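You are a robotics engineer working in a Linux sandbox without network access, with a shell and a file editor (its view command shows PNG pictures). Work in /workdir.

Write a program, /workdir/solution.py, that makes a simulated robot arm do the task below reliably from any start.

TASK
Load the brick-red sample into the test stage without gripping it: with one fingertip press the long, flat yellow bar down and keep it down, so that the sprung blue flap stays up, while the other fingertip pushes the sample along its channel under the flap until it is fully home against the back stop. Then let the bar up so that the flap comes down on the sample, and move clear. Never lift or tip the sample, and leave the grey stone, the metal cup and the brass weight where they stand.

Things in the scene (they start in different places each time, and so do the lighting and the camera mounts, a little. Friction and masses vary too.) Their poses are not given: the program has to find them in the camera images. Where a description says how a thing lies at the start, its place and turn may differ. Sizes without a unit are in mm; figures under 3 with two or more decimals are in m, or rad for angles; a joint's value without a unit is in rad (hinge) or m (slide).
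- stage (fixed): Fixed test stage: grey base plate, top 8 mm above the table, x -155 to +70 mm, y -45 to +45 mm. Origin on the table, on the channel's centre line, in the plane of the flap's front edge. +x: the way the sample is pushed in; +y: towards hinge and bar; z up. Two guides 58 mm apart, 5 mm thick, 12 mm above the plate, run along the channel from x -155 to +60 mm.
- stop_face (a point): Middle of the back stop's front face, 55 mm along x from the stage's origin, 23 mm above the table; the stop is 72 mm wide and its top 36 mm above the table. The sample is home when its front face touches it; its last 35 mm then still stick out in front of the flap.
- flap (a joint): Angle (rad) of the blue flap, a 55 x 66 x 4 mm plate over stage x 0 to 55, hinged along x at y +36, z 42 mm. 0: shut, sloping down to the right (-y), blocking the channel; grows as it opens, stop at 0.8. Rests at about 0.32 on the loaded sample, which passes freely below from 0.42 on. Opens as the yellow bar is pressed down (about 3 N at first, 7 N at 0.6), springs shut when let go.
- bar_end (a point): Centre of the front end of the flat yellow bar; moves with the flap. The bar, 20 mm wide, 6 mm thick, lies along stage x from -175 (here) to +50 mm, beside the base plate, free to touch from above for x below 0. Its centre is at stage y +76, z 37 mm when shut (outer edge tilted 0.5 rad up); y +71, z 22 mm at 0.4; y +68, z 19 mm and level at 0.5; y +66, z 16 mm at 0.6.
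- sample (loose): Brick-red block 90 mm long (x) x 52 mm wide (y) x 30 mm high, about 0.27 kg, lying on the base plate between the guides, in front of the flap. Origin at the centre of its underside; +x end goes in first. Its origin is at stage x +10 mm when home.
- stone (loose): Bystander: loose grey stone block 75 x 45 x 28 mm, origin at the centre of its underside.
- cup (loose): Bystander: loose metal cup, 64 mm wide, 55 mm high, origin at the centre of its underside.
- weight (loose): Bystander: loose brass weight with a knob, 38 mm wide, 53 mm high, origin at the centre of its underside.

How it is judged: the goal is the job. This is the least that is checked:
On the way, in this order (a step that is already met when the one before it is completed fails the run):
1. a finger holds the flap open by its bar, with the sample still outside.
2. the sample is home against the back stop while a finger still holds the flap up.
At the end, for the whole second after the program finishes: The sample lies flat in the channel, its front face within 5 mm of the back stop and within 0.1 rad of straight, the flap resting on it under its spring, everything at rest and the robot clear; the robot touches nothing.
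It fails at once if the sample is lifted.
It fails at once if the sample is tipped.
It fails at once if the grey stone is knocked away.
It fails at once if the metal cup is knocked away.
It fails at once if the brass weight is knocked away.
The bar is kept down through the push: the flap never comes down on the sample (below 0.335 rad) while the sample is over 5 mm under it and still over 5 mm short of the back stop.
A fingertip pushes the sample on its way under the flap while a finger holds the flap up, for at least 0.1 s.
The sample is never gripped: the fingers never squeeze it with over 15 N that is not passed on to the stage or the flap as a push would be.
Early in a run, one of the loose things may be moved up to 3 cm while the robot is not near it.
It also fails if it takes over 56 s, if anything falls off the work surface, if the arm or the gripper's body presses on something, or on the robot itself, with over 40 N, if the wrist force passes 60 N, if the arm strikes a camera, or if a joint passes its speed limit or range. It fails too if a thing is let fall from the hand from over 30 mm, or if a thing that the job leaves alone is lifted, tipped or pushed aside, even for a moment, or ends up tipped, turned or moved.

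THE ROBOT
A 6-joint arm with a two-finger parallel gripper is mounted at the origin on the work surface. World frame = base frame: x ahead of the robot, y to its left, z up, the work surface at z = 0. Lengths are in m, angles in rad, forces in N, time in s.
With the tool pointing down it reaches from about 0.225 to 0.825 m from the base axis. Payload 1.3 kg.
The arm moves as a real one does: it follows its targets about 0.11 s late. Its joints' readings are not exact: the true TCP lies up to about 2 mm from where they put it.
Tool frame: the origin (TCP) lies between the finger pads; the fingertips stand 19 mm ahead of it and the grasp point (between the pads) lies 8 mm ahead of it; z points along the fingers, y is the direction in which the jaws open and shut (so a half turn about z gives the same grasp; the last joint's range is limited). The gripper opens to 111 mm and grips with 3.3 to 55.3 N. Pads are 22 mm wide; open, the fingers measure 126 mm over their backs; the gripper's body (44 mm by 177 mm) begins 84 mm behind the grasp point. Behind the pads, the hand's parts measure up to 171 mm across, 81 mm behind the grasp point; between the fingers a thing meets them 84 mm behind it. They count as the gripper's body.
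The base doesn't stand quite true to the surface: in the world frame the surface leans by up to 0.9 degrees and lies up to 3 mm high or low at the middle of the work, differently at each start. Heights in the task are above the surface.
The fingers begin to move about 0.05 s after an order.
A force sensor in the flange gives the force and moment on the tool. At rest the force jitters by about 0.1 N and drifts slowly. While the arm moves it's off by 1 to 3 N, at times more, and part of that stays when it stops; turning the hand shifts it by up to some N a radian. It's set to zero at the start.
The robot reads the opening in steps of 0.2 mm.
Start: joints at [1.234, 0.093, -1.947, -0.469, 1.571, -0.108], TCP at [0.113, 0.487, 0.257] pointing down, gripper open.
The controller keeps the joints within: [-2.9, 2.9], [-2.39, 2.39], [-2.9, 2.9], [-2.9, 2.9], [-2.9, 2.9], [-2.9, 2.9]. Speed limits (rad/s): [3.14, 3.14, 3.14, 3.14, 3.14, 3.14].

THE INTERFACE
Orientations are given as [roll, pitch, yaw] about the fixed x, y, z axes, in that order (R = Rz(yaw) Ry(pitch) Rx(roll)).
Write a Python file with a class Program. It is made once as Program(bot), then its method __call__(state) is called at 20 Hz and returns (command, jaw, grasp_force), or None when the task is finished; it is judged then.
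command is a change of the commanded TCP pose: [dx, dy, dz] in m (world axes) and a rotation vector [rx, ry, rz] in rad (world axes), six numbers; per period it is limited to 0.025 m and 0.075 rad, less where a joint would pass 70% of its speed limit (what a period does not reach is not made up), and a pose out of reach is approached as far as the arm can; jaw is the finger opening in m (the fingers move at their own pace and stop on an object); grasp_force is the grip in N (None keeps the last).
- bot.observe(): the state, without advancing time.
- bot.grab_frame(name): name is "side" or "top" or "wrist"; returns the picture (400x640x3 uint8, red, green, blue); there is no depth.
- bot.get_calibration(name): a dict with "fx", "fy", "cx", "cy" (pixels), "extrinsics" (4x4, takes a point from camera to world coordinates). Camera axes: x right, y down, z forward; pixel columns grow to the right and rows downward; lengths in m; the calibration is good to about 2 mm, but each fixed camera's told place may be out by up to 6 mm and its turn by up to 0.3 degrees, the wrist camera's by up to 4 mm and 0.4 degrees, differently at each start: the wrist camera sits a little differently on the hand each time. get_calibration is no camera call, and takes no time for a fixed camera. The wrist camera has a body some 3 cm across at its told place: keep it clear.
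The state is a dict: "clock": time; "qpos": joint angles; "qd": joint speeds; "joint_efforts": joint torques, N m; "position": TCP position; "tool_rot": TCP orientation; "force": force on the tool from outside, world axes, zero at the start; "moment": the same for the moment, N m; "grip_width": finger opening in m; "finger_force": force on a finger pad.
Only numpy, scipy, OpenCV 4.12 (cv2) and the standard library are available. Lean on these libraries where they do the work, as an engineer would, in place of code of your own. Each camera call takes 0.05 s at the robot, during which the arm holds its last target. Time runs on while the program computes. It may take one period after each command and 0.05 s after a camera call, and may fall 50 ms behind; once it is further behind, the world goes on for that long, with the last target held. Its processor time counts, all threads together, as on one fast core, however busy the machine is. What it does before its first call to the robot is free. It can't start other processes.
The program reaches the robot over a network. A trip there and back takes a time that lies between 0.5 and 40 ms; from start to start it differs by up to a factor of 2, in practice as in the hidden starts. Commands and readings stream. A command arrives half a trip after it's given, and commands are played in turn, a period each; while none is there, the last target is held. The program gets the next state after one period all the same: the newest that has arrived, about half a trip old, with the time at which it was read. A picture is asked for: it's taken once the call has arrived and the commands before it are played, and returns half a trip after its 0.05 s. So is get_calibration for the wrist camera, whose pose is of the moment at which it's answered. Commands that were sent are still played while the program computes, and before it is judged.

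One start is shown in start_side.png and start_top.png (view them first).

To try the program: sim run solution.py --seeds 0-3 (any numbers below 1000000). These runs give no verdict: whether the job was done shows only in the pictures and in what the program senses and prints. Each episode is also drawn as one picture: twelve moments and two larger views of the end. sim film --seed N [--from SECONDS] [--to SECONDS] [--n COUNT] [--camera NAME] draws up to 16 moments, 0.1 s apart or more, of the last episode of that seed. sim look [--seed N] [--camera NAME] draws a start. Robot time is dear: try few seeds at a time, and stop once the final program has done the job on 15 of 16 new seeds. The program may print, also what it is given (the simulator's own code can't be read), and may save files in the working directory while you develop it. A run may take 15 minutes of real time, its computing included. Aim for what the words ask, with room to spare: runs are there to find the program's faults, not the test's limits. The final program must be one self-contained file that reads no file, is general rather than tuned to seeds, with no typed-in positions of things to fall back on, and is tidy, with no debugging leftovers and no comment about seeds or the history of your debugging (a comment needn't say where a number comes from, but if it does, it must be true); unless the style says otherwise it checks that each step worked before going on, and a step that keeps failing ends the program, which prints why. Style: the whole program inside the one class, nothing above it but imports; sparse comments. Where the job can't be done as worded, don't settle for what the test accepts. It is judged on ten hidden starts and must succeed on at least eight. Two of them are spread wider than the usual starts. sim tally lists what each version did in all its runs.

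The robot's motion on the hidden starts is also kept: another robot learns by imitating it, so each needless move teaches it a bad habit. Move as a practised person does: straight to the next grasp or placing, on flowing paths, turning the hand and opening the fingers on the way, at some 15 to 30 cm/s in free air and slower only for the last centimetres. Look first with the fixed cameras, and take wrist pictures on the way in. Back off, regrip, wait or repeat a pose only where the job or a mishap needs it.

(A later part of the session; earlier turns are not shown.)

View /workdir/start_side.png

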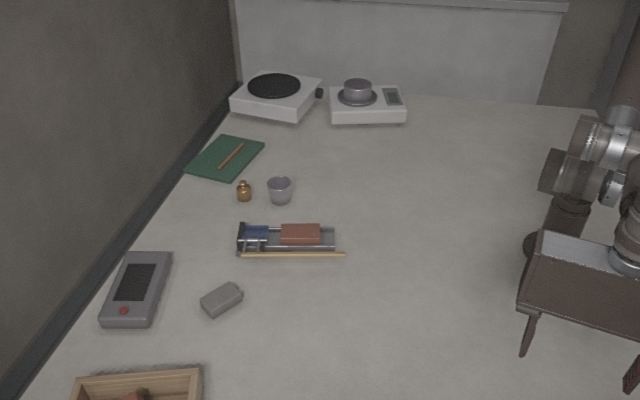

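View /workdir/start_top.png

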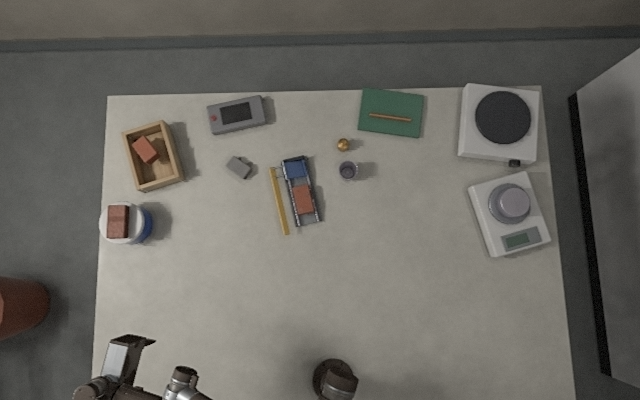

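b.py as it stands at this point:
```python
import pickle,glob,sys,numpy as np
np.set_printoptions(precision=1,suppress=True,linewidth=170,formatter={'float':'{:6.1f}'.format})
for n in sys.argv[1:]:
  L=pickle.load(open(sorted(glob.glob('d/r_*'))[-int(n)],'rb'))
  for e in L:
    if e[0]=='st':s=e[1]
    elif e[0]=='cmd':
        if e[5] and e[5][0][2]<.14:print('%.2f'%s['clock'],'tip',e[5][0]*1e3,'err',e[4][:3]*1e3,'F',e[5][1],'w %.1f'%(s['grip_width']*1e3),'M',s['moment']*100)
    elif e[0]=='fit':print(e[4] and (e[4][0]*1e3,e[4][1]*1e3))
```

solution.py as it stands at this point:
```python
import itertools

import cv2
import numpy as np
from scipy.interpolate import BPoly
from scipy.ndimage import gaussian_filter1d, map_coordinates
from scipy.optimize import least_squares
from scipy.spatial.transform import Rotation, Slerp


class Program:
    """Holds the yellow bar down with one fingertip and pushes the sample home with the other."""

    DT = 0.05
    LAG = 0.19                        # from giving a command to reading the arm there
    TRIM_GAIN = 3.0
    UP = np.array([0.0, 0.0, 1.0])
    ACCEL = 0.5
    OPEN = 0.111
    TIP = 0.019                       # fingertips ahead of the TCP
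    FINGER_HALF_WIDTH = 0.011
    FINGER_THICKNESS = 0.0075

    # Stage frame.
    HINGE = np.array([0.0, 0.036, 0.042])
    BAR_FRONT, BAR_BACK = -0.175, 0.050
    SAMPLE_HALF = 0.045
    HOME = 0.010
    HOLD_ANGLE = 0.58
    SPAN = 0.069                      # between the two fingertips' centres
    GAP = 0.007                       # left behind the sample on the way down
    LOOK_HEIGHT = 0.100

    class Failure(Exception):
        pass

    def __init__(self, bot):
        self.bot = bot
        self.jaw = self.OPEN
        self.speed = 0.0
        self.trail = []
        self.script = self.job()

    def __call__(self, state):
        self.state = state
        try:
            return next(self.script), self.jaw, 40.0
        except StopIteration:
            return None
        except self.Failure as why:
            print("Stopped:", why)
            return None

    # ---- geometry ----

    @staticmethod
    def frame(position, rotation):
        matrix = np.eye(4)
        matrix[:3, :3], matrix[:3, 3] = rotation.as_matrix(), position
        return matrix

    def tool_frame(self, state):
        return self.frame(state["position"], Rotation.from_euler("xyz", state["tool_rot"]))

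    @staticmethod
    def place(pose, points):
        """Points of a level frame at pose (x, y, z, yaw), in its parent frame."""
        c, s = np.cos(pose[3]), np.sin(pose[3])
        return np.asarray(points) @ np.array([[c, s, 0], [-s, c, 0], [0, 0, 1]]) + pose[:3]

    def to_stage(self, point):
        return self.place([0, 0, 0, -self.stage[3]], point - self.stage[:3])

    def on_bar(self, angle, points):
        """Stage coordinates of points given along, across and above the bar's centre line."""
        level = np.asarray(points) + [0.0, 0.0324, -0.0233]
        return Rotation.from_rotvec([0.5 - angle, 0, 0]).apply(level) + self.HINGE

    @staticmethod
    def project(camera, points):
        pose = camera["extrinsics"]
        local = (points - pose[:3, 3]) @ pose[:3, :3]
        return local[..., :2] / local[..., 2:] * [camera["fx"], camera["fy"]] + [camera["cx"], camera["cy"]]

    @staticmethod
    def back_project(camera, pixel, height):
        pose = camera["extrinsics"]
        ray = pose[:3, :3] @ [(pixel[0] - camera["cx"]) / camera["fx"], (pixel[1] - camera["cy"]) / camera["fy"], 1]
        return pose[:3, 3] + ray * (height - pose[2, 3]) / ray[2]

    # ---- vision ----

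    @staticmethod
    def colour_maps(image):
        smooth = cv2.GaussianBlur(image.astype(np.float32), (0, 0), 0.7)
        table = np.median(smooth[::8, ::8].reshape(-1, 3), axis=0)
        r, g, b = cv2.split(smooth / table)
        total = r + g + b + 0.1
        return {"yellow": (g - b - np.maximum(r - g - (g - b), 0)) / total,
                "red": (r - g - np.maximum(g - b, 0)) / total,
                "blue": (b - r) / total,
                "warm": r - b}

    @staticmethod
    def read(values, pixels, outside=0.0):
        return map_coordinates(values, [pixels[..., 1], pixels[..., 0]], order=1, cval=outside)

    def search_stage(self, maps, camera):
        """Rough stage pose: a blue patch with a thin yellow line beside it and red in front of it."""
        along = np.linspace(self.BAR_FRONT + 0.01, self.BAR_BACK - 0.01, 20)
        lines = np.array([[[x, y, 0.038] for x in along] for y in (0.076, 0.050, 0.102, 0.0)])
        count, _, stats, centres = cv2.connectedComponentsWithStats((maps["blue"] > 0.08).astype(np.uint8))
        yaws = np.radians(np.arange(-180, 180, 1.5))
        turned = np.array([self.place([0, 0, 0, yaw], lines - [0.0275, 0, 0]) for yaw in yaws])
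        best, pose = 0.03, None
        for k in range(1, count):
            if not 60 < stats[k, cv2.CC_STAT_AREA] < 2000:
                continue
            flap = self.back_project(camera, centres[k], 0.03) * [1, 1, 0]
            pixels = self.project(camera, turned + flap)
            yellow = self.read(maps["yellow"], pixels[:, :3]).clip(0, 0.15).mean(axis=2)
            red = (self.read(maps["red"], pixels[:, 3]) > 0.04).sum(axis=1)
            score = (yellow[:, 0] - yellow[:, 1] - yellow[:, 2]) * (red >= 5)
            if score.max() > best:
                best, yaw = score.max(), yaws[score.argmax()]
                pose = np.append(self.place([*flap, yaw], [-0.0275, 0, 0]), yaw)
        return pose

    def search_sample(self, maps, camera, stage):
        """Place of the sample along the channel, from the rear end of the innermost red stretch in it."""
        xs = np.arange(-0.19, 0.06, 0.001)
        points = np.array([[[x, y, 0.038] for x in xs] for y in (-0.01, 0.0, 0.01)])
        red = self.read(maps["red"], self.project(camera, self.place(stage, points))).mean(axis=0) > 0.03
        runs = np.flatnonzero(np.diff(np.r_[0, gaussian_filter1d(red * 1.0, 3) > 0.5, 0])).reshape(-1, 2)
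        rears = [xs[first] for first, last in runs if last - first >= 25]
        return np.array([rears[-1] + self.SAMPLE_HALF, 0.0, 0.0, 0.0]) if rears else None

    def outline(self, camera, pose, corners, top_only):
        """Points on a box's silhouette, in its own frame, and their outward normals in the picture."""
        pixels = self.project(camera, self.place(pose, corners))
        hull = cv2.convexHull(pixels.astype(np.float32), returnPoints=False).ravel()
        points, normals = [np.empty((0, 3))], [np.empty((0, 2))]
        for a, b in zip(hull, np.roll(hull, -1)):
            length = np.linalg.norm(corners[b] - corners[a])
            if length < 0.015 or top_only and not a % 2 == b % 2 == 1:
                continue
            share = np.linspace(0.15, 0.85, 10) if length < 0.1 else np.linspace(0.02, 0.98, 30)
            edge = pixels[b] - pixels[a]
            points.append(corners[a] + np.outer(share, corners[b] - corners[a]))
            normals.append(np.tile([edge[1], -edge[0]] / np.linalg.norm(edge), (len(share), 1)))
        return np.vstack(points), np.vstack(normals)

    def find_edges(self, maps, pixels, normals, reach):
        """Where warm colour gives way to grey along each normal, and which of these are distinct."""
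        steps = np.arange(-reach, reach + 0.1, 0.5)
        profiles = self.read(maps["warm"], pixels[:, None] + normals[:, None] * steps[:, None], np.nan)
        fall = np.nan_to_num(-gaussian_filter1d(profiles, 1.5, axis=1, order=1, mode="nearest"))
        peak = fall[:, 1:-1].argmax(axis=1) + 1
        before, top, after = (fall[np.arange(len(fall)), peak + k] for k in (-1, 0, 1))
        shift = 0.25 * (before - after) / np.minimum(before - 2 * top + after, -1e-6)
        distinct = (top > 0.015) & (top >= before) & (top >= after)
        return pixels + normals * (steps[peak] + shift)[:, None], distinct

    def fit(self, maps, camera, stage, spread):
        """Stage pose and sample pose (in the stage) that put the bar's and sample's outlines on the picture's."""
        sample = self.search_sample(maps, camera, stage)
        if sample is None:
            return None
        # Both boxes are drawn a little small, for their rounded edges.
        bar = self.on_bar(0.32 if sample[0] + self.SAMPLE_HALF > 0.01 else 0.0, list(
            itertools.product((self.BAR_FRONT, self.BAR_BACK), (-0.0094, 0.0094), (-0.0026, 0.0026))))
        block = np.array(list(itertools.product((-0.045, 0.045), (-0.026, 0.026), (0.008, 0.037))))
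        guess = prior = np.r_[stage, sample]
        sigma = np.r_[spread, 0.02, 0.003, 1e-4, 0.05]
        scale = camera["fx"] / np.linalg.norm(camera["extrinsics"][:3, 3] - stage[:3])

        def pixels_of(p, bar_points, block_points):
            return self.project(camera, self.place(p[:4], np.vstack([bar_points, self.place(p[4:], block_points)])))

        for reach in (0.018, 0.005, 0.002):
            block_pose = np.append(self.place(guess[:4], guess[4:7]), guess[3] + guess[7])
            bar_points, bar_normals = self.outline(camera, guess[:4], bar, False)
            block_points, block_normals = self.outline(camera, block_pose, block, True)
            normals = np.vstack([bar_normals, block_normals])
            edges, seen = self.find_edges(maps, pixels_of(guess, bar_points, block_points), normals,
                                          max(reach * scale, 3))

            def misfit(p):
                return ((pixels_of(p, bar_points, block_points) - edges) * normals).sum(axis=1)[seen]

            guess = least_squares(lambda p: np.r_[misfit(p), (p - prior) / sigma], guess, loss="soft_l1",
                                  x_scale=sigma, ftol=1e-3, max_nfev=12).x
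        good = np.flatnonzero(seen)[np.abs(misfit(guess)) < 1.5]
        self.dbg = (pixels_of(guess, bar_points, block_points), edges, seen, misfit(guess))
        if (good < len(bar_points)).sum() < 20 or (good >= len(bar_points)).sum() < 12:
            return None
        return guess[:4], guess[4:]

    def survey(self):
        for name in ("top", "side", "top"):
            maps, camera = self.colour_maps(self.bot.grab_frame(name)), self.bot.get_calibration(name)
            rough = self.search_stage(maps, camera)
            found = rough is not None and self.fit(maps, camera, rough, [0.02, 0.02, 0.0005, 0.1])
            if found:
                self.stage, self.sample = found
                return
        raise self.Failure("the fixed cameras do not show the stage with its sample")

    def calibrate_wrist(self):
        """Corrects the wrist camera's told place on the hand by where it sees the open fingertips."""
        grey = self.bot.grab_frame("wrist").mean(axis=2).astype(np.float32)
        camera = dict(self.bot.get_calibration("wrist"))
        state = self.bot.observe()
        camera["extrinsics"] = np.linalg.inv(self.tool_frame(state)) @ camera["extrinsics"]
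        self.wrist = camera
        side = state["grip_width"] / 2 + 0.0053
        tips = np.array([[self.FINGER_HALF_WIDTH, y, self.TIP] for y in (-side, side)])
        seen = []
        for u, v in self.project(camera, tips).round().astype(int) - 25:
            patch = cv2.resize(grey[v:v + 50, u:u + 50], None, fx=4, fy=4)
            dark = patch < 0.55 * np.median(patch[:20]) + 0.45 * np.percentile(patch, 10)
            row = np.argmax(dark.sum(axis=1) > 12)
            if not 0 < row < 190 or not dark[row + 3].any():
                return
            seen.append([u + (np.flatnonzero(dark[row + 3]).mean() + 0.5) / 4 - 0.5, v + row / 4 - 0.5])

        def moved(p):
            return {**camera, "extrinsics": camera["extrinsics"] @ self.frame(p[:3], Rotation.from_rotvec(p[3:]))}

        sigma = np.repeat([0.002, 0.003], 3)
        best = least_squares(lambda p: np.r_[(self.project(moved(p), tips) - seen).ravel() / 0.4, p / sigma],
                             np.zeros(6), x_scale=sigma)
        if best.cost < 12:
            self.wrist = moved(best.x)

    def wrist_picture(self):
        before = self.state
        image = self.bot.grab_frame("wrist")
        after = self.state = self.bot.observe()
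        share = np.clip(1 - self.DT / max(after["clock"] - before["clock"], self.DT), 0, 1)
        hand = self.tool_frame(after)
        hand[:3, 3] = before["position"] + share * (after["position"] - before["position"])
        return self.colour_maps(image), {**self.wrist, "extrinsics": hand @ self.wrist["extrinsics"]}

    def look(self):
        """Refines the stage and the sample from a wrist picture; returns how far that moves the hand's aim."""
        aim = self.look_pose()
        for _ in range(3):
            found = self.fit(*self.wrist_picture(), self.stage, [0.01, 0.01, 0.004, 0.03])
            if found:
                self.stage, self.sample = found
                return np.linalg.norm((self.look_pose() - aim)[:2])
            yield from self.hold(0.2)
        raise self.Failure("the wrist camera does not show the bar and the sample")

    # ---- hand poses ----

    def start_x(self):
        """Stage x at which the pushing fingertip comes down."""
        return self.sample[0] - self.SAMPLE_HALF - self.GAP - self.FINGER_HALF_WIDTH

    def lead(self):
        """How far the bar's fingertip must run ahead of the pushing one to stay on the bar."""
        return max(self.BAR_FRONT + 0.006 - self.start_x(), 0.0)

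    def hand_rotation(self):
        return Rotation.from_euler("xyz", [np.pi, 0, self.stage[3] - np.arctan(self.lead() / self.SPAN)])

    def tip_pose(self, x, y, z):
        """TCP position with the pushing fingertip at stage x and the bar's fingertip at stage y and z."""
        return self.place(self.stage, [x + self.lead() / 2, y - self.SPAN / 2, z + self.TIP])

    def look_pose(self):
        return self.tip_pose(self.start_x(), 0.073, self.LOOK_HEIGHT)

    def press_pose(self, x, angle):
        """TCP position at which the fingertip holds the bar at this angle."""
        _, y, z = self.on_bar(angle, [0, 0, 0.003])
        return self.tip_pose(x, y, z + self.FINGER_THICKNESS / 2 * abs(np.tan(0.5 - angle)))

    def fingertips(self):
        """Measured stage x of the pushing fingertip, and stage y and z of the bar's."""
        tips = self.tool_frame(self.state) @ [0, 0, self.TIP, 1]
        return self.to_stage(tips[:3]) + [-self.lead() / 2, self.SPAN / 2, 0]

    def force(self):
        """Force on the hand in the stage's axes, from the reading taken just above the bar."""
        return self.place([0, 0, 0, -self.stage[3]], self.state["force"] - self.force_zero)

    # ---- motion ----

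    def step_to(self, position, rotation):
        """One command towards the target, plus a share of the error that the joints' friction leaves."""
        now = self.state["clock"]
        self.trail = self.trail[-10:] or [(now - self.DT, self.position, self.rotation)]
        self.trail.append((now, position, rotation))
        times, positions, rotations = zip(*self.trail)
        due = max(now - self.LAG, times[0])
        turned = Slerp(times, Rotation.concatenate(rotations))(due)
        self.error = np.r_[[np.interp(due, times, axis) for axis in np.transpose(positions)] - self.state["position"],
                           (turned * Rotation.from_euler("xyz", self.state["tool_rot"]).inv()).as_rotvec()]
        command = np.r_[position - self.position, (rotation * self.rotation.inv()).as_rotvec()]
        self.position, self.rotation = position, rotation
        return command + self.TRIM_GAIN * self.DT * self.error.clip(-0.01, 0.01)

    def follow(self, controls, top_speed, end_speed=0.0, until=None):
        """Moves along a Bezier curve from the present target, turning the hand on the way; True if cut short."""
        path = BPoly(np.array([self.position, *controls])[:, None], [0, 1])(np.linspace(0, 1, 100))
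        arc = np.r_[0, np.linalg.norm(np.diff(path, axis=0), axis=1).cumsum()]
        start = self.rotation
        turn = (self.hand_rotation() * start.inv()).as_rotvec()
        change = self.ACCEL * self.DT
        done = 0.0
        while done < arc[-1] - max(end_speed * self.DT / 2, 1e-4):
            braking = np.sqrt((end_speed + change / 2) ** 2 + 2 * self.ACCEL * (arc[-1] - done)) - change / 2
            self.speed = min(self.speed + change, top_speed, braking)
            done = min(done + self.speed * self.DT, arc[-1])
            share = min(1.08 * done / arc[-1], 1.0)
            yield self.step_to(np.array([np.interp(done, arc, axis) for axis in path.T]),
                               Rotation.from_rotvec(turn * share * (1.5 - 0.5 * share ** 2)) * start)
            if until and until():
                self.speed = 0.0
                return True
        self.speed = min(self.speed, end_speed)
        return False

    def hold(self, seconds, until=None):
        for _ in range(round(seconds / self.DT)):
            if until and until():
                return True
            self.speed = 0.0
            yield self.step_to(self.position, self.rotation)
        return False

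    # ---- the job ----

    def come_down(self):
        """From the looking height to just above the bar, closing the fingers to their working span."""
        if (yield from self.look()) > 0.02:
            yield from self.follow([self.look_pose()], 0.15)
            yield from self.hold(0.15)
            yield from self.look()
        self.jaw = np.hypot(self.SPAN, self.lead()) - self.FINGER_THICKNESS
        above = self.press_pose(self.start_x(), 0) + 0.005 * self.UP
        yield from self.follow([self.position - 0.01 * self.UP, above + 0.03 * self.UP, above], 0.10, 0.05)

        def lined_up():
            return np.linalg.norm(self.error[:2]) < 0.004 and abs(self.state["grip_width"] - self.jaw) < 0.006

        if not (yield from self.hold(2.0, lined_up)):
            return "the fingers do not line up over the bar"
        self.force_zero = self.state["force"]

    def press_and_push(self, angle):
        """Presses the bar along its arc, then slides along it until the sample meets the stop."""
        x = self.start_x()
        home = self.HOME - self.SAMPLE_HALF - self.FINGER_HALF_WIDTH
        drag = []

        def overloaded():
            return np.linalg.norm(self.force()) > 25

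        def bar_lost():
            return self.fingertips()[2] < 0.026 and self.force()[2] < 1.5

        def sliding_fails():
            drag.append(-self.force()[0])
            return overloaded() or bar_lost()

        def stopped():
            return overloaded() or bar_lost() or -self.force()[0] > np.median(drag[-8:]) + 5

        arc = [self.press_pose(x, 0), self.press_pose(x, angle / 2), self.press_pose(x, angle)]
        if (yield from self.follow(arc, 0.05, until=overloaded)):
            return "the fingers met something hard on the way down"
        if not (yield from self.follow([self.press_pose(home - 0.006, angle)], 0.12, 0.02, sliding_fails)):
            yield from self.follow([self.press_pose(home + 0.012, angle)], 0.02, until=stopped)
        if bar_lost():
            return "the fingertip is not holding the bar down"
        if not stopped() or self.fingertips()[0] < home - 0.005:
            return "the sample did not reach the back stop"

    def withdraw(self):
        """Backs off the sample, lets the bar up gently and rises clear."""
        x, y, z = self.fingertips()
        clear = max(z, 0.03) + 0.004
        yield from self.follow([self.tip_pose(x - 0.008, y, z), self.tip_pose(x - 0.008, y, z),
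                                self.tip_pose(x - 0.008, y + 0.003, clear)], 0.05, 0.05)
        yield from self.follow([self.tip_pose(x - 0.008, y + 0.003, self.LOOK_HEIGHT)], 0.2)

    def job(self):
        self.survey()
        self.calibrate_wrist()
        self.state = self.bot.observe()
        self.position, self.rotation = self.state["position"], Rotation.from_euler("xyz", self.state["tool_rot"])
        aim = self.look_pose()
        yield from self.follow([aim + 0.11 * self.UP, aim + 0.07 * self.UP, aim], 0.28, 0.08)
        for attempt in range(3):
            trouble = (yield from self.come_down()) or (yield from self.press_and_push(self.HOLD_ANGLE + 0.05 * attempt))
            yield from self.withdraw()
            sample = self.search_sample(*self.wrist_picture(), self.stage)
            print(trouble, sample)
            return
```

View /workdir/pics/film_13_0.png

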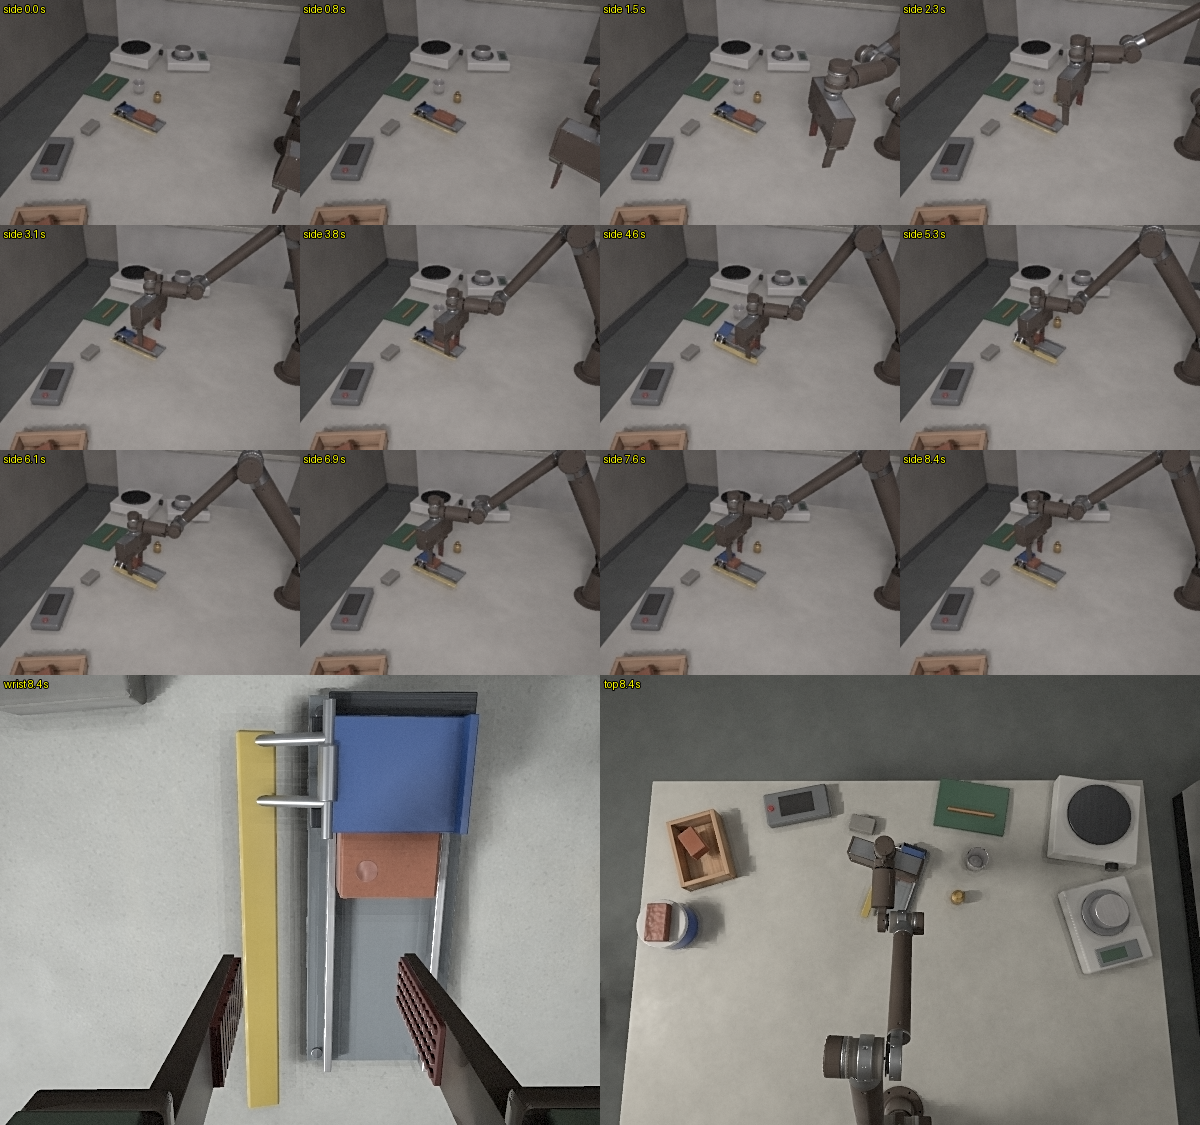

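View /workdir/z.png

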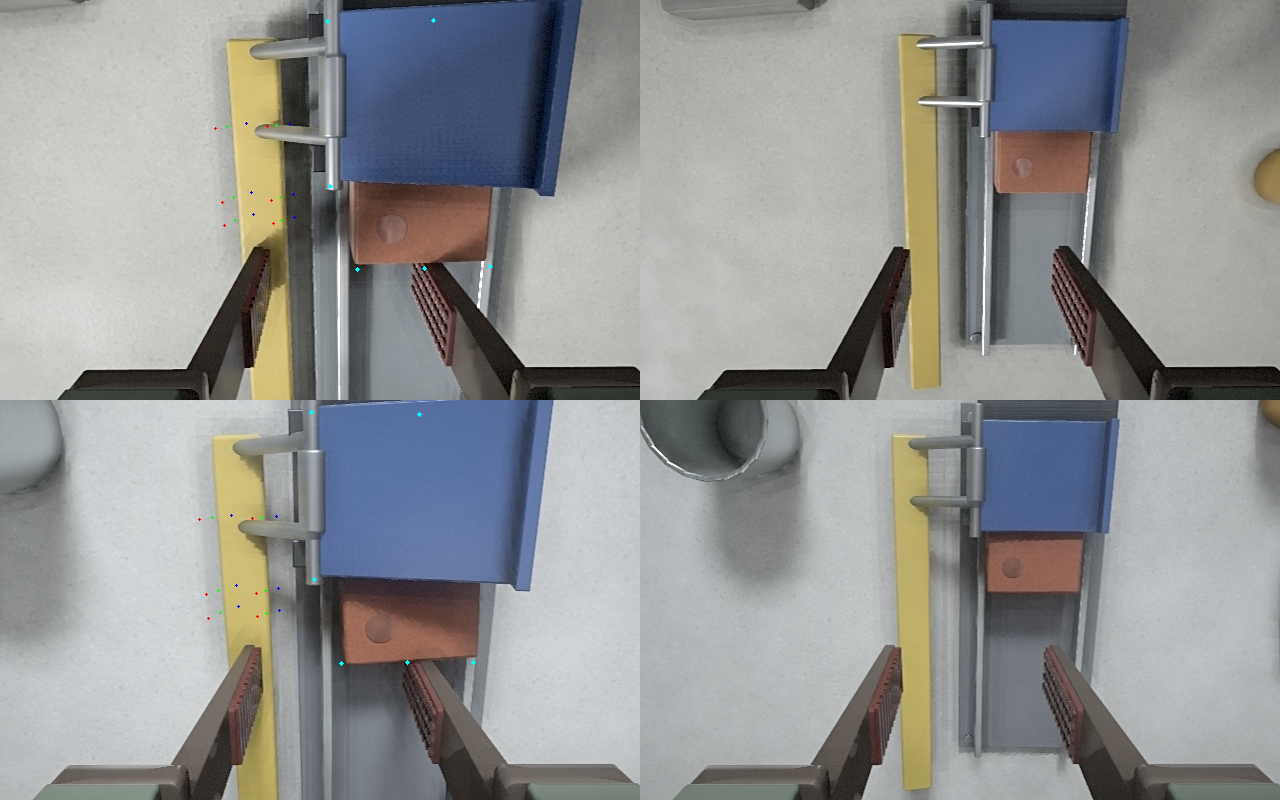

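```bash
cd /workdir; python3 - <<'E'
s=open('solution.py').read()
s=s[:s.index('        def lined_up():')]+'''        def lined_up():
            behind, beside, _ = self.place([0, 0, 0, -self.stage[3]], self.error[:3])
            return behind > -0.004 and abs(beside) < 0.006 and abs(self.state["grip_width"] - self.jaw) < 0.006

        if not (yield from self.hold(2.0, lined_up)):
            return "the fingers did not line up over the bar"
        self.force_zero = self.state["force"]

    def press_and_push(self, angle):
        """Presses the bar along its arc, then slides along it until the sample meets the stop."""
        x = self.start_x()
        home = self.HOME - self.SAMPLE_HALF - self.FINGER_HALF_WIDTH
        support, drag = [], []

        def jammed():
            return -self.force()[0] > 20 or np.linalg.norm(self.force()) > 32

        def bar_missed():
            return len(support) >= 4 and np.mean(support[:4]) < 1.5

        def sliding_fails():
            drag.append(-self.force()[0])
            if self.fingertips()[2] < 0.026:
                support.append(self.force()[2])
            return jammed() or bar_missed()

        def at_stop():
            return -self.force()[0] > max(np.median(drag[-8:]), 6) + 5

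        arc = [self.press_pose(x, share * angle) for share in (0, 0.5, 1)]
        if (yield from self.follow(arc, 0.05, until=lambda: np.linalg.norm(self.force()) > 18)):
            return "the fingers met something hard on the way down"
        near = self.press_pose(max(home - 0.007, x + 0.002), angle)
        if (yield from self.follow([near], 0.12, 0.02, sliding_fails)):
            return "the fingertip missed the bar" if bar_missed() else "the sample jammed in the channel"
        if not (yield from self.follow([self.press_pose(home + 0.015, angle)], 0.02, until=at_stop)):
            return "the back stop was not felt"

    def withdraw(self):
        """Gets off the sample's face before rising, so as not to drag it up, and lets the bar up gently."""
        x = self.fingertips()[0]
        back = self.place([0, 0, 0, self.stage[3]], [-1.0, 0, 0])
        overrun = max((self.state["position"] - self.position) @ back, 0.0)
        yield self.step_to(self.position + min(overrun + 0.002, 0.02) * back, self.rotation)
        # The elbow sticks as it reverses, which turns a level retreat into a rise: aim a little down.
        yield from self.follow([self.position + 0.006 * back - 0.003 * self.UP], 0.06, 0.03)
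        yield from self.follow([self.position + 0.010 * back], 0.03, 0.03, lambda: self.fingertips()[0] < x - 0.001)
        self.speed = 0.03
        corner = self.position + 0.003 * back
        yield from self.follow([corner, corner + 0.018 * self.UP], 0.07, 0.07)
        height = self.stage[2] + self.LOOK_HEIGHT + self.TIP
        yield from self.follow([np.append(self.position[:2], height)], 0.2)

    def check_loaded(self):
        """A sample that is home shows 35 mm of its length in front of the flap."""
        stretch = self.red_stretch(*self.wrist_picture(), self.stage)
        if stretch is None:
            raise self.Failure("the sample is no longer seen in the channel")
        rear, front = stretch
        self.sample[0] = rear + self.SAMPLE_HALF
        if front - rear > self.SAMPLE_HALF - self.HOME + 0.004:
            return "the sample is not home"

    def job(self):
        self.survey()
        self.calibrate_wrist()
        self.state = self.bot.observe()
        self.position, self.rotation = self.state["position"], Rotation.from_euler("xyz", self.state["tool_rot"])
        aim = self.look_pose()
        yield from self.follow([aim + 0.11 * self.UP, aim + 0.07 * self.UP, aim], 0.28, 0.08)
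        for attempt in range(self.ATTEMPTS):
            if attempt:
                self.jaw = self.OPEN
                yield from self.follow([self.look_pose()], 0.15)
                yield from self.hold(0.3)
            angle = self.HOLD_ANGLE + 0.05 * attempt
            trouble = (yield from self.come_down()) or (yield from self.press_and_push(angle))
            yield from self.withdraw()
            unloaded = self.check_loaded()
            if not unloaded:
                print("The sample is home under the flap.")
                return
            print(f"Attempt {attempt + 1}: {trouble or unloaded}.")
        raise self.Failure(f"the sample is not loaded after {self.ATTEMPTS} attempts")
'''
s=s.replace("HOLD_ANGLE = 0.58","HOLD_ANGLE = 0.55").replace("    LOOK_HEIGHT = 0.100\n","    LOOK_HEIGHT = 0.100\n    ATTEMPTS = 3\n")
s=s.replace('''    def search_sample(self, maps, camera, stage):
        """Place of the sample along the channel, from the rear end of the innermost red stretch in it."""''','''    def red_stretch(self, maps, camera, stage):
        """Stage x of both ends of the innermost red stretch in the channel (a finger pad may show behind it)."""''')
s=s.replace('''        rears = [xs[first] for first, last in runs if last - first >= 25]
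        return np.array([rears[-1] + self.SAMPLE_HALF, 0.0, 0.0, 0.0]) if rears else None''','''        stretches = [(xs[first], xs[last - 1]) for first, last in runs if last - first >= 25]
        return stretches[-1] if stretches else None''')
s=s.replace('''        sample = self.search_sample(maps, camera, stage)
        if sample is None:
            return None
''','''        stretch = self.red_stretch(maps, camera, stage)
        if stretch is None:
            return None
        sample = [stretch[0] + self.SAMPLE_HALF, 0, 0, 0]
''')
s=s.replace('''max(reach * scale, 3))
''','''max(reach * scale, 3))
            seen[len(bar_points):] &= block_points[:, 0] + guess[4] < -0.003
''').replace(".sum() < 12:",".sum() < 8:")
s=s.replace("        self.dbg = (pixels_of(guess, bar_points, block_points), edges, seen, misfit(guess))\n","")
open('solution.py','w').write(s)
w=open('wrap.py').read()
w=w.replace("PIC=True","""    def red_stretch(s,*a):
        r=_P.red_stretch(s,*a); s.log.append(('red',r)); return r
PIC=False""")
open('wrap.py','w').write(w)
E
sed -i "s/if e\[5\] and e\[5\]\[0\]\[2\]<.14/if e[5] and e[5][0][2]<.06 and e[5][0][0]>-.052/; s/    elif e\[0\]=='fit'/    elif e[0]=='red':print(e)\n&/" b.py
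cat solution.py wrap.py > dev.py; sim run dev.py --seeds 1-3; python3 b.py 1 2 3
```

```text
seed 1: ran (8.56 s)
  peaks (forces smoothed over 0.04 s; joint_speed as a share of its limit): {'wrist_N': 21.82, 'joint_speed': 0.24}
  printed:
    The sample is home under the flap.
    /workdir/d/r_1799219437612291323.pkl
seed 2: ran (8.26 s)
  peaks (forces smoothed over 0.04 s; joint_speed as a share of its limit): {'wrist_N': 19.57, 'joint_speed': 0.28}
  printed:
    The sample is home under the flap.
    /workdir/d/r_1799219438042428871.pkl
seed 3: ran (8.8 s)
  peaks (forces smoothed over 0.04 s; joint_speed as a share of its limit): {'wrist_N': 18.75, 'joint_speed': 0.25}
  printed:
    The sample is home under the flap.
    /workdir/d/r_1799219437793295150.pkl
seed 1 drawn, picture: /workdir/pics/film_16_1.png
seed 2 drawn, picture: /workdir/pics/film_16_2.png
seed 3 drawn, picture: /workdir/pics/film_16_3.png
3 run
('red', (np.float64(-0.13099999999999995), np.float64(-0.03199999999999986)))
(array([ 599.4,   -1.2,   -0.1, -284.1]), array([ -77.3,    0.4,    0.0,  -10.1]))
('red', (np.float64(-0.12999999999999995), np.float64(-0.03999999999999987)))
(array([ 591.9,   -1.0,   -1.1, -287.8]), array([  12.0,   -0.0,    0.0,  -16.4]))
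5.09 tip [ -51.3   66.9   20.4] err [  -0.3    0.6   -0.1] F [  -7.4    0.7    4.8] w 61.4 M [  69.9  133.7   15.1]
5.14 tip [ -50.2   66.8   20.4] err [  -0.4    0.6   -0.1] F [  -7.7    0.4    5.5] w 61.4 M [  69.7  134.7   14.6]
5.19 tip [ -49.2   66.9   20.4] err [  -0.5    0.6   -0.1] F [  -7.5    0.7    5.2] w 61.4 M [  67.7  136.1   13.4]
5.24 tip [ -48.2   66.8   20.4] err [  -0.4    0.6   -0.1] F [  -7.9    0.7    5.3] w 61.4 M [  68.2  136.6   14.7]
5.29 tip [ -47.2   66.8   20.4] err [  -0.4    0.6   -0.1] F [  -8.0    0.8    5.4] w 61.4 M [  65.8  135.3   14.6]
5.34 tip [ -46.3   66.9   20.4] err [  -0.4    0.6   -0.1] F [  -8.0    0.6    5.6] w 61.4 M [  68.2  137.3   13.9]
5.39 tip [ -45.6   66.9   20.4] err [  -0.1    0.4   -0.1] F [ -10.8    0.4    8.2] w 61.4 M [  70.6  192.2    6.6]
5.44 tip [ -45.6   66.9   20.3] err [   0.8    0.2    0.0] F [ -14.1   -0.3   11.6] w 61.4 M [  65.0  254.8    2.4]
5.49 tip [ -45.5   66.9   20.2] err [   1.7   -0.1    0.1] F [ -16.4   -0.8   13.2] w 61.4 M [  65.1  292.4   -2.9]
5.54 tip [ -44.9   67.1   20.3] err [   2.0   -0.4    0.0] F [ -13.9   -0.0   11.2] w 61.4 M [  64.1  246.9  -17.4]
5.59 tip [ -44.9   67.2   20.3] err [   1.7   -0.4   -0.0] F [ -13.0    0.0   10.2] w 61.4 M [  67.3  226.1  -16.5]
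5.64 tip [ -44.9   67.2   20.3] err [  -2.7    0.9   -0.1] F [ -10.9    0.6    9.5] w 61.4 M [  62.7  191.6  -14.1]
5.69 tip [ -44.9   67.2   20.4] err [  -3.9    1.3   -0.9] F [  -7.5    1.3    7.1] w 61.4 M [  65.1  127.2   -9.7]
5.74 tip [ -44.9   67.3   20.5] err [  -6.0    1.9   -2.1] F [  -3.2    2.0    4.6] w 61.6 M [  67.2   43.1   -7.5]
5.79 tip [ -45.0   67.3   20.6] err [  -8.1    2.5   -3.2] F [   0.2    3.3    2.6] w 61.6 M [  67.1  -32.5   -9.5]
5.84 tip [ -45.2   67.2   20.8] err [  -9.3    3.0   -3.4] F [   2.4    3.8    3.7] w 61.6 M [  64.4  -73.0  -12.6]
5.89 tip [ -46.2   66.1   20.5] err [  -9.4    4.1   -3.2] F [   4.4    3.0    4.0] w 61.6 M [  46.4 -100.4  -16.2]
5.94 tip [ -48.2   64.7   20.2] err [  -8.5    5.3   -2.8] F [   4.5    2.4    4.0] w 61.6 M [  32.9 -113.9  -19.3]
5.99 tip [ -50.4   64.0   20.4] err [  -7.7    5.7   -3.0] F [   5.2    2.3    4.4] w 61.6 M [  24.8 -119.2  -21.0]
('red', (np.float64(-0.03299999999999986), np.float64(0.0020000000000001683)))
('red', (np.float64(-0.14799999999999996), np.float64(-0.045999999999999874)))
(array([ 636.7,  -96.4,   -0.0,   65.0]), array([ -94.6,   -0.2,    0.0,  -12.6]))
('red', (np.float64(-0.14099999999999996), np.float64(-0.05199999999999988)))
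(array([ 634.8,  -91.2,   -3.3,   55.6]), array([  10.0,   -0.6,   -0.0,  -14.8]))
5.64 tip [ -51.5   64.6   20.8] err [  -0.4    2.6   -0.5] F [  -7.2   -0.3    6.0] w 61.4 M [  18.0  135.0   13.8]
5.69 tip [ -50.3   64.6   20.9] err [  -0.6    2.5   -0.6] F [  -7.5    0.2    6.4] w 61.4 M [  17.8  133.8   12.7]
5.74 tip [ -49.2   64.6   20.9] err [  -0.7    2.6   -0.6] F [  -7.4    0.4    6.8] w 61.4 M [  17.1  137.1   13.3]
5.79 tip [ -48.2   64.7   21.0] err [  -0.8    2.6   -0.7] F [  -7.5    0.1    6.6] w 61.4 M [  17.0  138.7   12.5]
5.84 tip [ -47.2   64.7   21.0] err [  -0.7    2.6   -0.7] F [  -7.7   -0.2    6.8] w 61.4 M [  15.8  138.6   13.2]
5.89 tip [ -46.6   64.6   20.9] err [  -0.4    2.6   -0.6] F [ -10.4    1.2    9.0] w 61.4 M [  21.6  189.8    6.5]
5.94 tip [ -46.5   64.5   20.8] err [   0.6    2.8   -0.5] F [ -13.0    1.2   11.3] w 61.4 M [  15.8  242.0    2.3]
5.99 tip [ -46.4   64.4   20.5] err [   1.4    2.9   -0.2] F [ -15.3    1.7   13.1] w 61.4 M [  13.3  269.6   -3.5]
6.04 tip [ -45.8   64.6   20.6] err [   1.8    2.8   -0.3] F [ -13.2    1.6   11.5] w 61.4 M [  21.1  230.7  -18.7]
6.09 tip [ -45.8   64.6   20.6] err [   1.5    2.8   -0.3] F [ -12.5    1.5   11.7] w 61.4 M [  17.1  218.7  -17.4]
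6.14 tip [ -45.8   64.6   20.6] err [  -3.1    2.5   -0.4] F [ -10.0    0.9   10.6] w 61.4 M [  11.9  175.0  -18.6]
6.19 tip [ -45.8   64.7   20.6] err [  -4.3    2.4   -1.1] F [  -6.5    0.7    9.6] w 61.6 M [  15.0  111.9  -13.8]
6.24 tip [ -45.8   64.8   20.7] err [  -6.5    2.2   -2.3] F [  -3.3   -0.5    8.4] w 61.6 M [   7.9   42.5  -14.6]
6.29 tip [ -45.8   64.9   20.7] err [  -8.7    2.0   -3.4] F [   1.0   -2.1    6.7] w 61.4 M [  -7.2  -32.7  -18.4]
6.34 tip [ -45.8   65.1   21.0] err [ -10.0    1.7   -3.7] F [   3.8   -2.8    6.6] w 61.4 M [ -17.5  -88.2  -20.9]
6.39 tip [ -45.8   65.8   21.9] err [ -11.4    0.9   -4.6] F [   4.4   -2.7    6.0] w 61.4 M [ -19.0  -94.6  -23.5]
6.44 tip [ -46.2   66.7   22.9] err [ -12.3    0.1   -5.5] F [   5.4   -3.0    6.3] w 61.4 M [ -24.6 -113.3  -22.3]
6.49 tip [ -48.2   67.7   23.0] err [ -11.8   -0.9   -5.6] F [   5.5   -3.0    7.0] w 61.4 M [ -20.0 -116.5  -21.5]
6.54 tip [ -51.2   68.5   22.1] err [ -10.2   -1.6   -4.7] F [   4.9   -2.6    6.6] w 61.4 M [ -18.1 -110.9  -20.7]
('red', (np.float64(-0.034999999999999865), np.float64(1.6653345369377348e-16)))
('red', (np.float64(-0.13899999999999996), np.float64(-0.034999999999999865)))
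(array([ 617.6,   24.1,   -0.1,  318.2]), array([ -86.5,   -0.9,    0.0,  -11.2]))
('red', (np.float64(-0.13099999999999995), np.float64(-0.03899999999999987)))
(array([ 622.9,   16.5,   -0.7,  311.3]), array([  10.0,   -0.7,    0.0,    3.3]))
5.34 tip [ -52.0   63.3   20.8] err [  -1.0    3.7   -0.5] F [  -8.2   -0.5    7.5] w 61.4 M [ -35.6  175.8   22.3]
5.39 tip [ -51.0   63.4   20.7] err [  -1.0    3.6   -0.4] F [  -8.4   -0.7    7.4] w 61.4 M [ -42.7  178.0   21.1]
5.44 tip [ -49.9   63.6   20.7] err [  -1.0    3.5   -0.4] F [  -8.2   -1.1    7.9] w 61.4 M [ -46.5  180.1   20.8]
5.49 tip [ -48.9   63.8   20.7] err [  -1.0    3.3   -0.4] F [  -8.1   -1.2    7.7] w 61.4 M [ -49.7  177.5   21.3]
5.54 tip [ -47.9   64.0   20.7] err [  -0.9    3.1   -0.4] F [  -7.8   -1.4    8.2] w 61.4 M [ -53.0  178.8   21.4]
5.59 tip [ -46.8   64.3   20.7] err [  -0.9    2.8   -0.4] F [  -8.2   -1.2    7.8] w 61.4 M [ -55.2  176.7   22.1]
5.64 tip [ -45.8   64.6   20.7] err [  -0.8    2.5   -0.4] F [  -8.1   -1.5    7.7] w 61.4 M [ -58.1  176.7   21.6]
5.69 tip [ -45.6   64.5   20.6] err [  -0.1    2.8   -0.3] F [ -12.6   -0.7   11.6] w 61.4 M [ -73.0  254.0   20.0]
5.74 tip [ -45.4   64.5   20.5] err [   0.6    3.0   -0.3] F [ -15.6    0.7   14.8] w 61.4 M [ -82.8  311.8    1.9]
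5.79 tip [ -45.4   64.5   20.5] err [   1.6    3.3   -0.2] F [ -16.1   -0.1   15.1] w 61.4 M [ -94.9  314.1    0.3]
5.84 tip [ -45.4   64.6   20.5] err [   1.3    3.2   -0.2] F [ -15.1   -0.4   15.3] w 61.4 M [ -93.9  301.6    2.0]
5.89 tip [ -45.4   64.6   20.5] err [  -3.1    1.7   -0.3] F [ -12.5   -1.7   13.3] w 61.4 M [ -98.9  242.0    0.9]
5.94 tip [ -45.4   64.6   20.5] err [  -4.2    1.4   -1.0] F [  -9.1   -3.4   11.3] w 61.4 M [ -96.7  173.6    0.2]
5.99 tip [ -45.5   64.7   20.6] err [  -6.3    0.6   -2.2] F [  -6.6   -5.1   10.2] w 61.4 M [-100.7  109.3   -2.0]
6.04 tip [ -45.5   64.9   20.9] err [  -8.3   -0.3   -3.5] F [  -3.6   -6.0   10.6] w 61.4 M [ -97.3   63.3   -5.5]
6.09 tip [ -45.5   65.1   21.1] err [  -9.6   -0.9   -3.7] F [  -0.2   -6.3   10.0] w 61.4 M [ -93.6   -1.4   -3.8]
6.14 tip [ -45.6   65.8   22.0] err [ -10.7   -1.9   -4.7] F [   1.6   -5.9   10.3] w 61.4 M [ -79.7  -40.6   -3.0]
6.19 tip [ -45.8   66.3   23.0] err [ -11.5   -2.8   -5.7] F [   2.2   -5.1    9.5] w 61.4 M [ -68.7  -49.4   -4.6]
6.24 tip [ -46.1   66.9   24.0] err [ -12.4   -3.6   -6.6] F [   5.3   -5.8    8.3] w 61.4 M [ -54.4 -124.0  -26.0]
6.29 tip [ -46.0   67.5   25.0] err [ -13.7   -4.6   -7.6] F [   5.5   -4.7    7.9] w 61.4 M [ -36.0 -114.7  -16.4]
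6.34 tip [ -46.5   68.1   25.7] err [ -14.3   -5.4   -8.3] F [   7.6   -4.6    7.3] w 61.4 M [ -19.2 -157.1  -27.1]
6.39 tip [ -49.8   69.5   25.3] err [ -11.9   -6.0   -7.5] F [   6.8   -3.2    6.8] w 61.4 M [  -6.1 -134.6  -24.3]
('red', (np.float64(-0.034999999999999865), np.float64(0.0010000000000001674)))
```

```bash
cd /workdir; python3 - <<'E'
s=open('solution.py').read()
a=s.index("        yield self.step_to(self.position + min(overrun");b=s.index("        corner = ")
s=s[:a]+'''        # The elbow sticks as it reverses, which turns a level retreat into a rise: aim a little down.
        away = back - 0.35 * self.UP
        yield self.step_to(self.position + min(overrun, 0.015) * back + 0.006 * away, self.rotation)
        self.speed = 0.05
        yield from self.follow([self.position + 0.022 * away], 0.05, 0.05, lambda: self.fingertips()[0] < x - 0.001)
        self.speed = 0.05
'''+s[b:]
s=s.replace("corner + 0.018 * self.UP], 0.07, 0.07)","corner + 0.020 * self.UP], 0.08, 0.08)")
open('solution.py','w').write(s)
E
cat > s.py <<'E'
import pickle,glob,sys,numpy as np
np.set_printoptions(precision=1,suppress=True,linewidth=170)
for f in sorted(glob.glob('d/r_*'))[-int(sys.argv[1]):]:
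  L=pickle.load(open(f,'rb'));R=[];red=[];fits=[]
  for e in L:
    if e[0]=='st':s=e[1]
    elif e[0]=='cmd' and e[5]:R.append(np.r_[s['clock'],e[5][0]*1e3,e[5][1]])
    elif e[0]=='red':red.append(e[1])
    elif e[0]=='fit':fits.append(e[4])
  R=np.array(R);low=np.flatnonzero(R[:,3]<42);k=low[R[low,1].argmax()];i=np.flatnonzero(R[:,3]<24)[0]
  rear=red[1][0]*1e3;P=R[i:k+1];U=P[P[:,1]>-104];c=R[np.flatnonzero(R[:,3]<38)[0]]
  W=R[k:];cl=W[W[:,1]<R[k,1]-1][0];t0=P[P[:,1]>R[k,1]-1.2][0,0]
  t=R[(R[:,6]>1.5)&(R[:,3]<52)][0]
  print(f[-9:-4],'nfit',len(fits),'xy',fits[-1][0][:2].round(2),'yaw %.2f z %.1f'%(fits[-1][0][3],fits[-1][0][2]*1e3),'rear %.0f/%.0f gap %.1f'%(red[0][0]*1e3+5,rear,rear-c[1]-11),'touch y%.0f z%.0f'%(t[2],t[3]),'y %.0f-%.0f'%(P[:,2].min(),P[:,2].max()),'zmin %.1f zmaxU %.1f'%(P[:,3].min(),U[:,3].max()),
   'Fz0 %.1f drag %.1f'%(R[np.flatnonzero(R[:,3]<26)[0]:][:4,6].mean(),-np.median(U[:,4])),'stop %.1f rise %.1f dwell %.2f zW %.1f back %.0f'%(R[k,1],cl[3]-R[k,3],cl[0]-t0,W[:,3].min(),R[k,1]-W[:,1].min()),'out %.0f'%((red[-1][1]-red[-1][0])*1e3),'T %.1f'%R[-1,0])
E
cat > f1.py <<'E'
    def look(s):
        r=yield from _P.look(s)
        if not hasattr(s,'once'):
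            s.once=1; s.stage[:3]=s.place(s.stage,[0,0.021,0])
        return r
E
cat > f2.py <<'E'
    def survey(s):
        _P.survey(s); s.sample[0]-=0.03
    def lead(s): return 0.018
E
cat solution.py wrap.py f1.py > dev1.py;cat solution.py wrap.py f2.py > dev2.py; sim run dev1.py --seeds 4; sim run dev2.py --seeds 5; python3 s.py 1; python3 b.py 1
```

```text
seed 4: stopped at 0.00 s: the program stopped with an error, or used up its computing time (0.0 s)
  peaks (forces smoothed over 0.04 s; joint_speed as a share of its limit): {'wrist_N': 0.0, 'joint_speed': 0.0}
  printed:
    Traceback (most recent call last):
      File "/workdir/dev1.py", line 466
        def look(s):
    IndentationError: unexpected indent
1 run
seed 5: stopped at 0.00 s: the program stopped with an error, or used up its computing time (0.0 s)
  peaks (forces smoothed over 0.04 s; joint_speed as a share of its limit): {'wrist_N': 0.0, 'joint_speed': 0.0}
  printed:
    Traceback (most recent call last):
      File "/workdir/dev2.py", line 466
        def survey(s):
    IndentationError: unexpected indent
1 run
28871 nfit 2 xy [ 0.6 -0. ] yaw -0.29 z -1.1 rear -126/-130 gap 0.7 touch y75 z42 y 66-70 zmin 16.6 zmaxU 20.4 Fz0 4.5 drag 7.5 stop -44.9 rise 0.2 dwell 0.50 zW 20.2 back 32 out 35 T 6.8
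('red', (np.float64(-0.13099999999999995), np.float64(-0.03199999999999986)))
(array([ 599.4,   -1.2,   -0.1, -284.1]), array([ -77.3,    0.4,    0.0,  -10.1]))
('red', (np.float64(-0.12999999999999995), np.float64(-0.03999999999999987)))
(array([ 591.9,   -1.0,   -1.1, -287.8]), array([  12.0,   -0.0,    0.0,  -16.4]))
5.09 tip [ -51.3   66.9   20.4] err [  -0.3    0.6   -0.1] F [  -7.4    0.7    4.8] w 61.4 M [  69.9  133.7   15.1]
5.14 tip [ -50.2   66.8   20.4] err [  -0.4    0.6   -0.1] F [  -7.7    0.4    5.5] w 61.4 M [  69.7  134.7   14.6]
5.19 tip [ -49.2   66.9   20.4] err [  -0.5    0.6   -0.1] F [  -7.5    0.7    5.2] w 61.4 M [  67.7  136.1   13.4]
5.24 tip [ -48.2   66.8   20.4] err [  -0.4    0.6   -0.1] F [  -7.9    0.7    5.3] w 61.4 M [  68.2  136.6   14.7]
5.29 tip [ -47.2   66.8   20.4] err [  -0.4    0.6   -0.1] F [  -8.0    0.8    5.4] w 61.4 M [  65.8  135.3   14.6]
5.34 tip [ -46.3   66.9   20.4] err [  -0.4    0.6   -0.1] F [  -8.0    0.6    5.6] w 61.4 M [  68.2  137.3   13.9]
5.39 tip [ -45.6   66.9   20.4] err [  -0.1    0.4   -0.1] F [ -10.8    0.4    8.2] w 61.4 M [  70.6  192.2    6.6]
5.44 tip [ -45.6   66.9   20.3] err [   0.8    0.2    0.0] F [ -14.1   -0.3   11.6] w 61.4 M [  65.0  254.8    2.4]
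5.49 tip [ -45.5   66.9   20.2] err [   1.7   -0.1    0.1] F [ -16.4   -0.8   13.2] w 61.4 M [  65.1  292.4   -2.9]
5.54 tip [ -44.9   67.1   20.3] err [   2.0   -0.4    0.0] F [ -13.9   -0.0   11.2] w 61.4 M [  64.1  246.9  -17.4]
5.59 tip [ -44.9   67.2   20.3] err [   1.7   -0.4   -0.0] F [ -13.0    0.0   10.2] w 61.4 M [  67.3  226.1  -16.5]
5.64 tip [ -44.9   67.2   20.3] err [  -2.7    0.9   -0.1] F [ -10.9    0.6    9.5] w 61.4 M [  62.7  191.6  -14.1]
5.69 tip [ -44.9   67.2   20.4] err [  -3.9    1.3   -0.9] F [  -7.5    1.3    7.1] w 61.4 M [  65.1  127.2   -9.7]
5.74 tip [ -44.9   67.3   20.5] err [  -6.0    1.9   -2.1] F [  -3.2    2.0    4.6] w 61.6 M [  67.2   43.1   -7.5]
5.79 tip [ -45.0   67.3   20.6] err [  -8.1    2.5   -3.2] F [   0.2    3.3    2.6] w 61.6 M [  67.1  -32.5   -9.5]
5.84 tip [ -45.2   67.2   20.8] err [  -9.3    3.0   -3.4] F [   2.4    3.8    3.7] w 61.6 M [  64.4  -73.0  -12.6]
5.89 tip [ -46.2   66.1   20.5] err [  -9.4    4.1   -3.2] F [   4.4    3.0    4.0] w 61.6 M [  46.4 -100.4  -16.2]
5.94 tip [ -48.2   64.7   20.2] err [  -8.5    5.3   -2.8] F [   4.5    2.4    4.0] w 61.6 M [  32.9 -113.9  -19.3]
5.99 tip [ -50.4   64.0   20.4] err [  -7.7    5.7   -3.0] F [   5.2    2.3    4.4] w 61.6 M [  24.8 -119.2  -21.0]
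('red', (np.float64(-0.03299999999999986), np.float64(0.0020000000000001683)))
```

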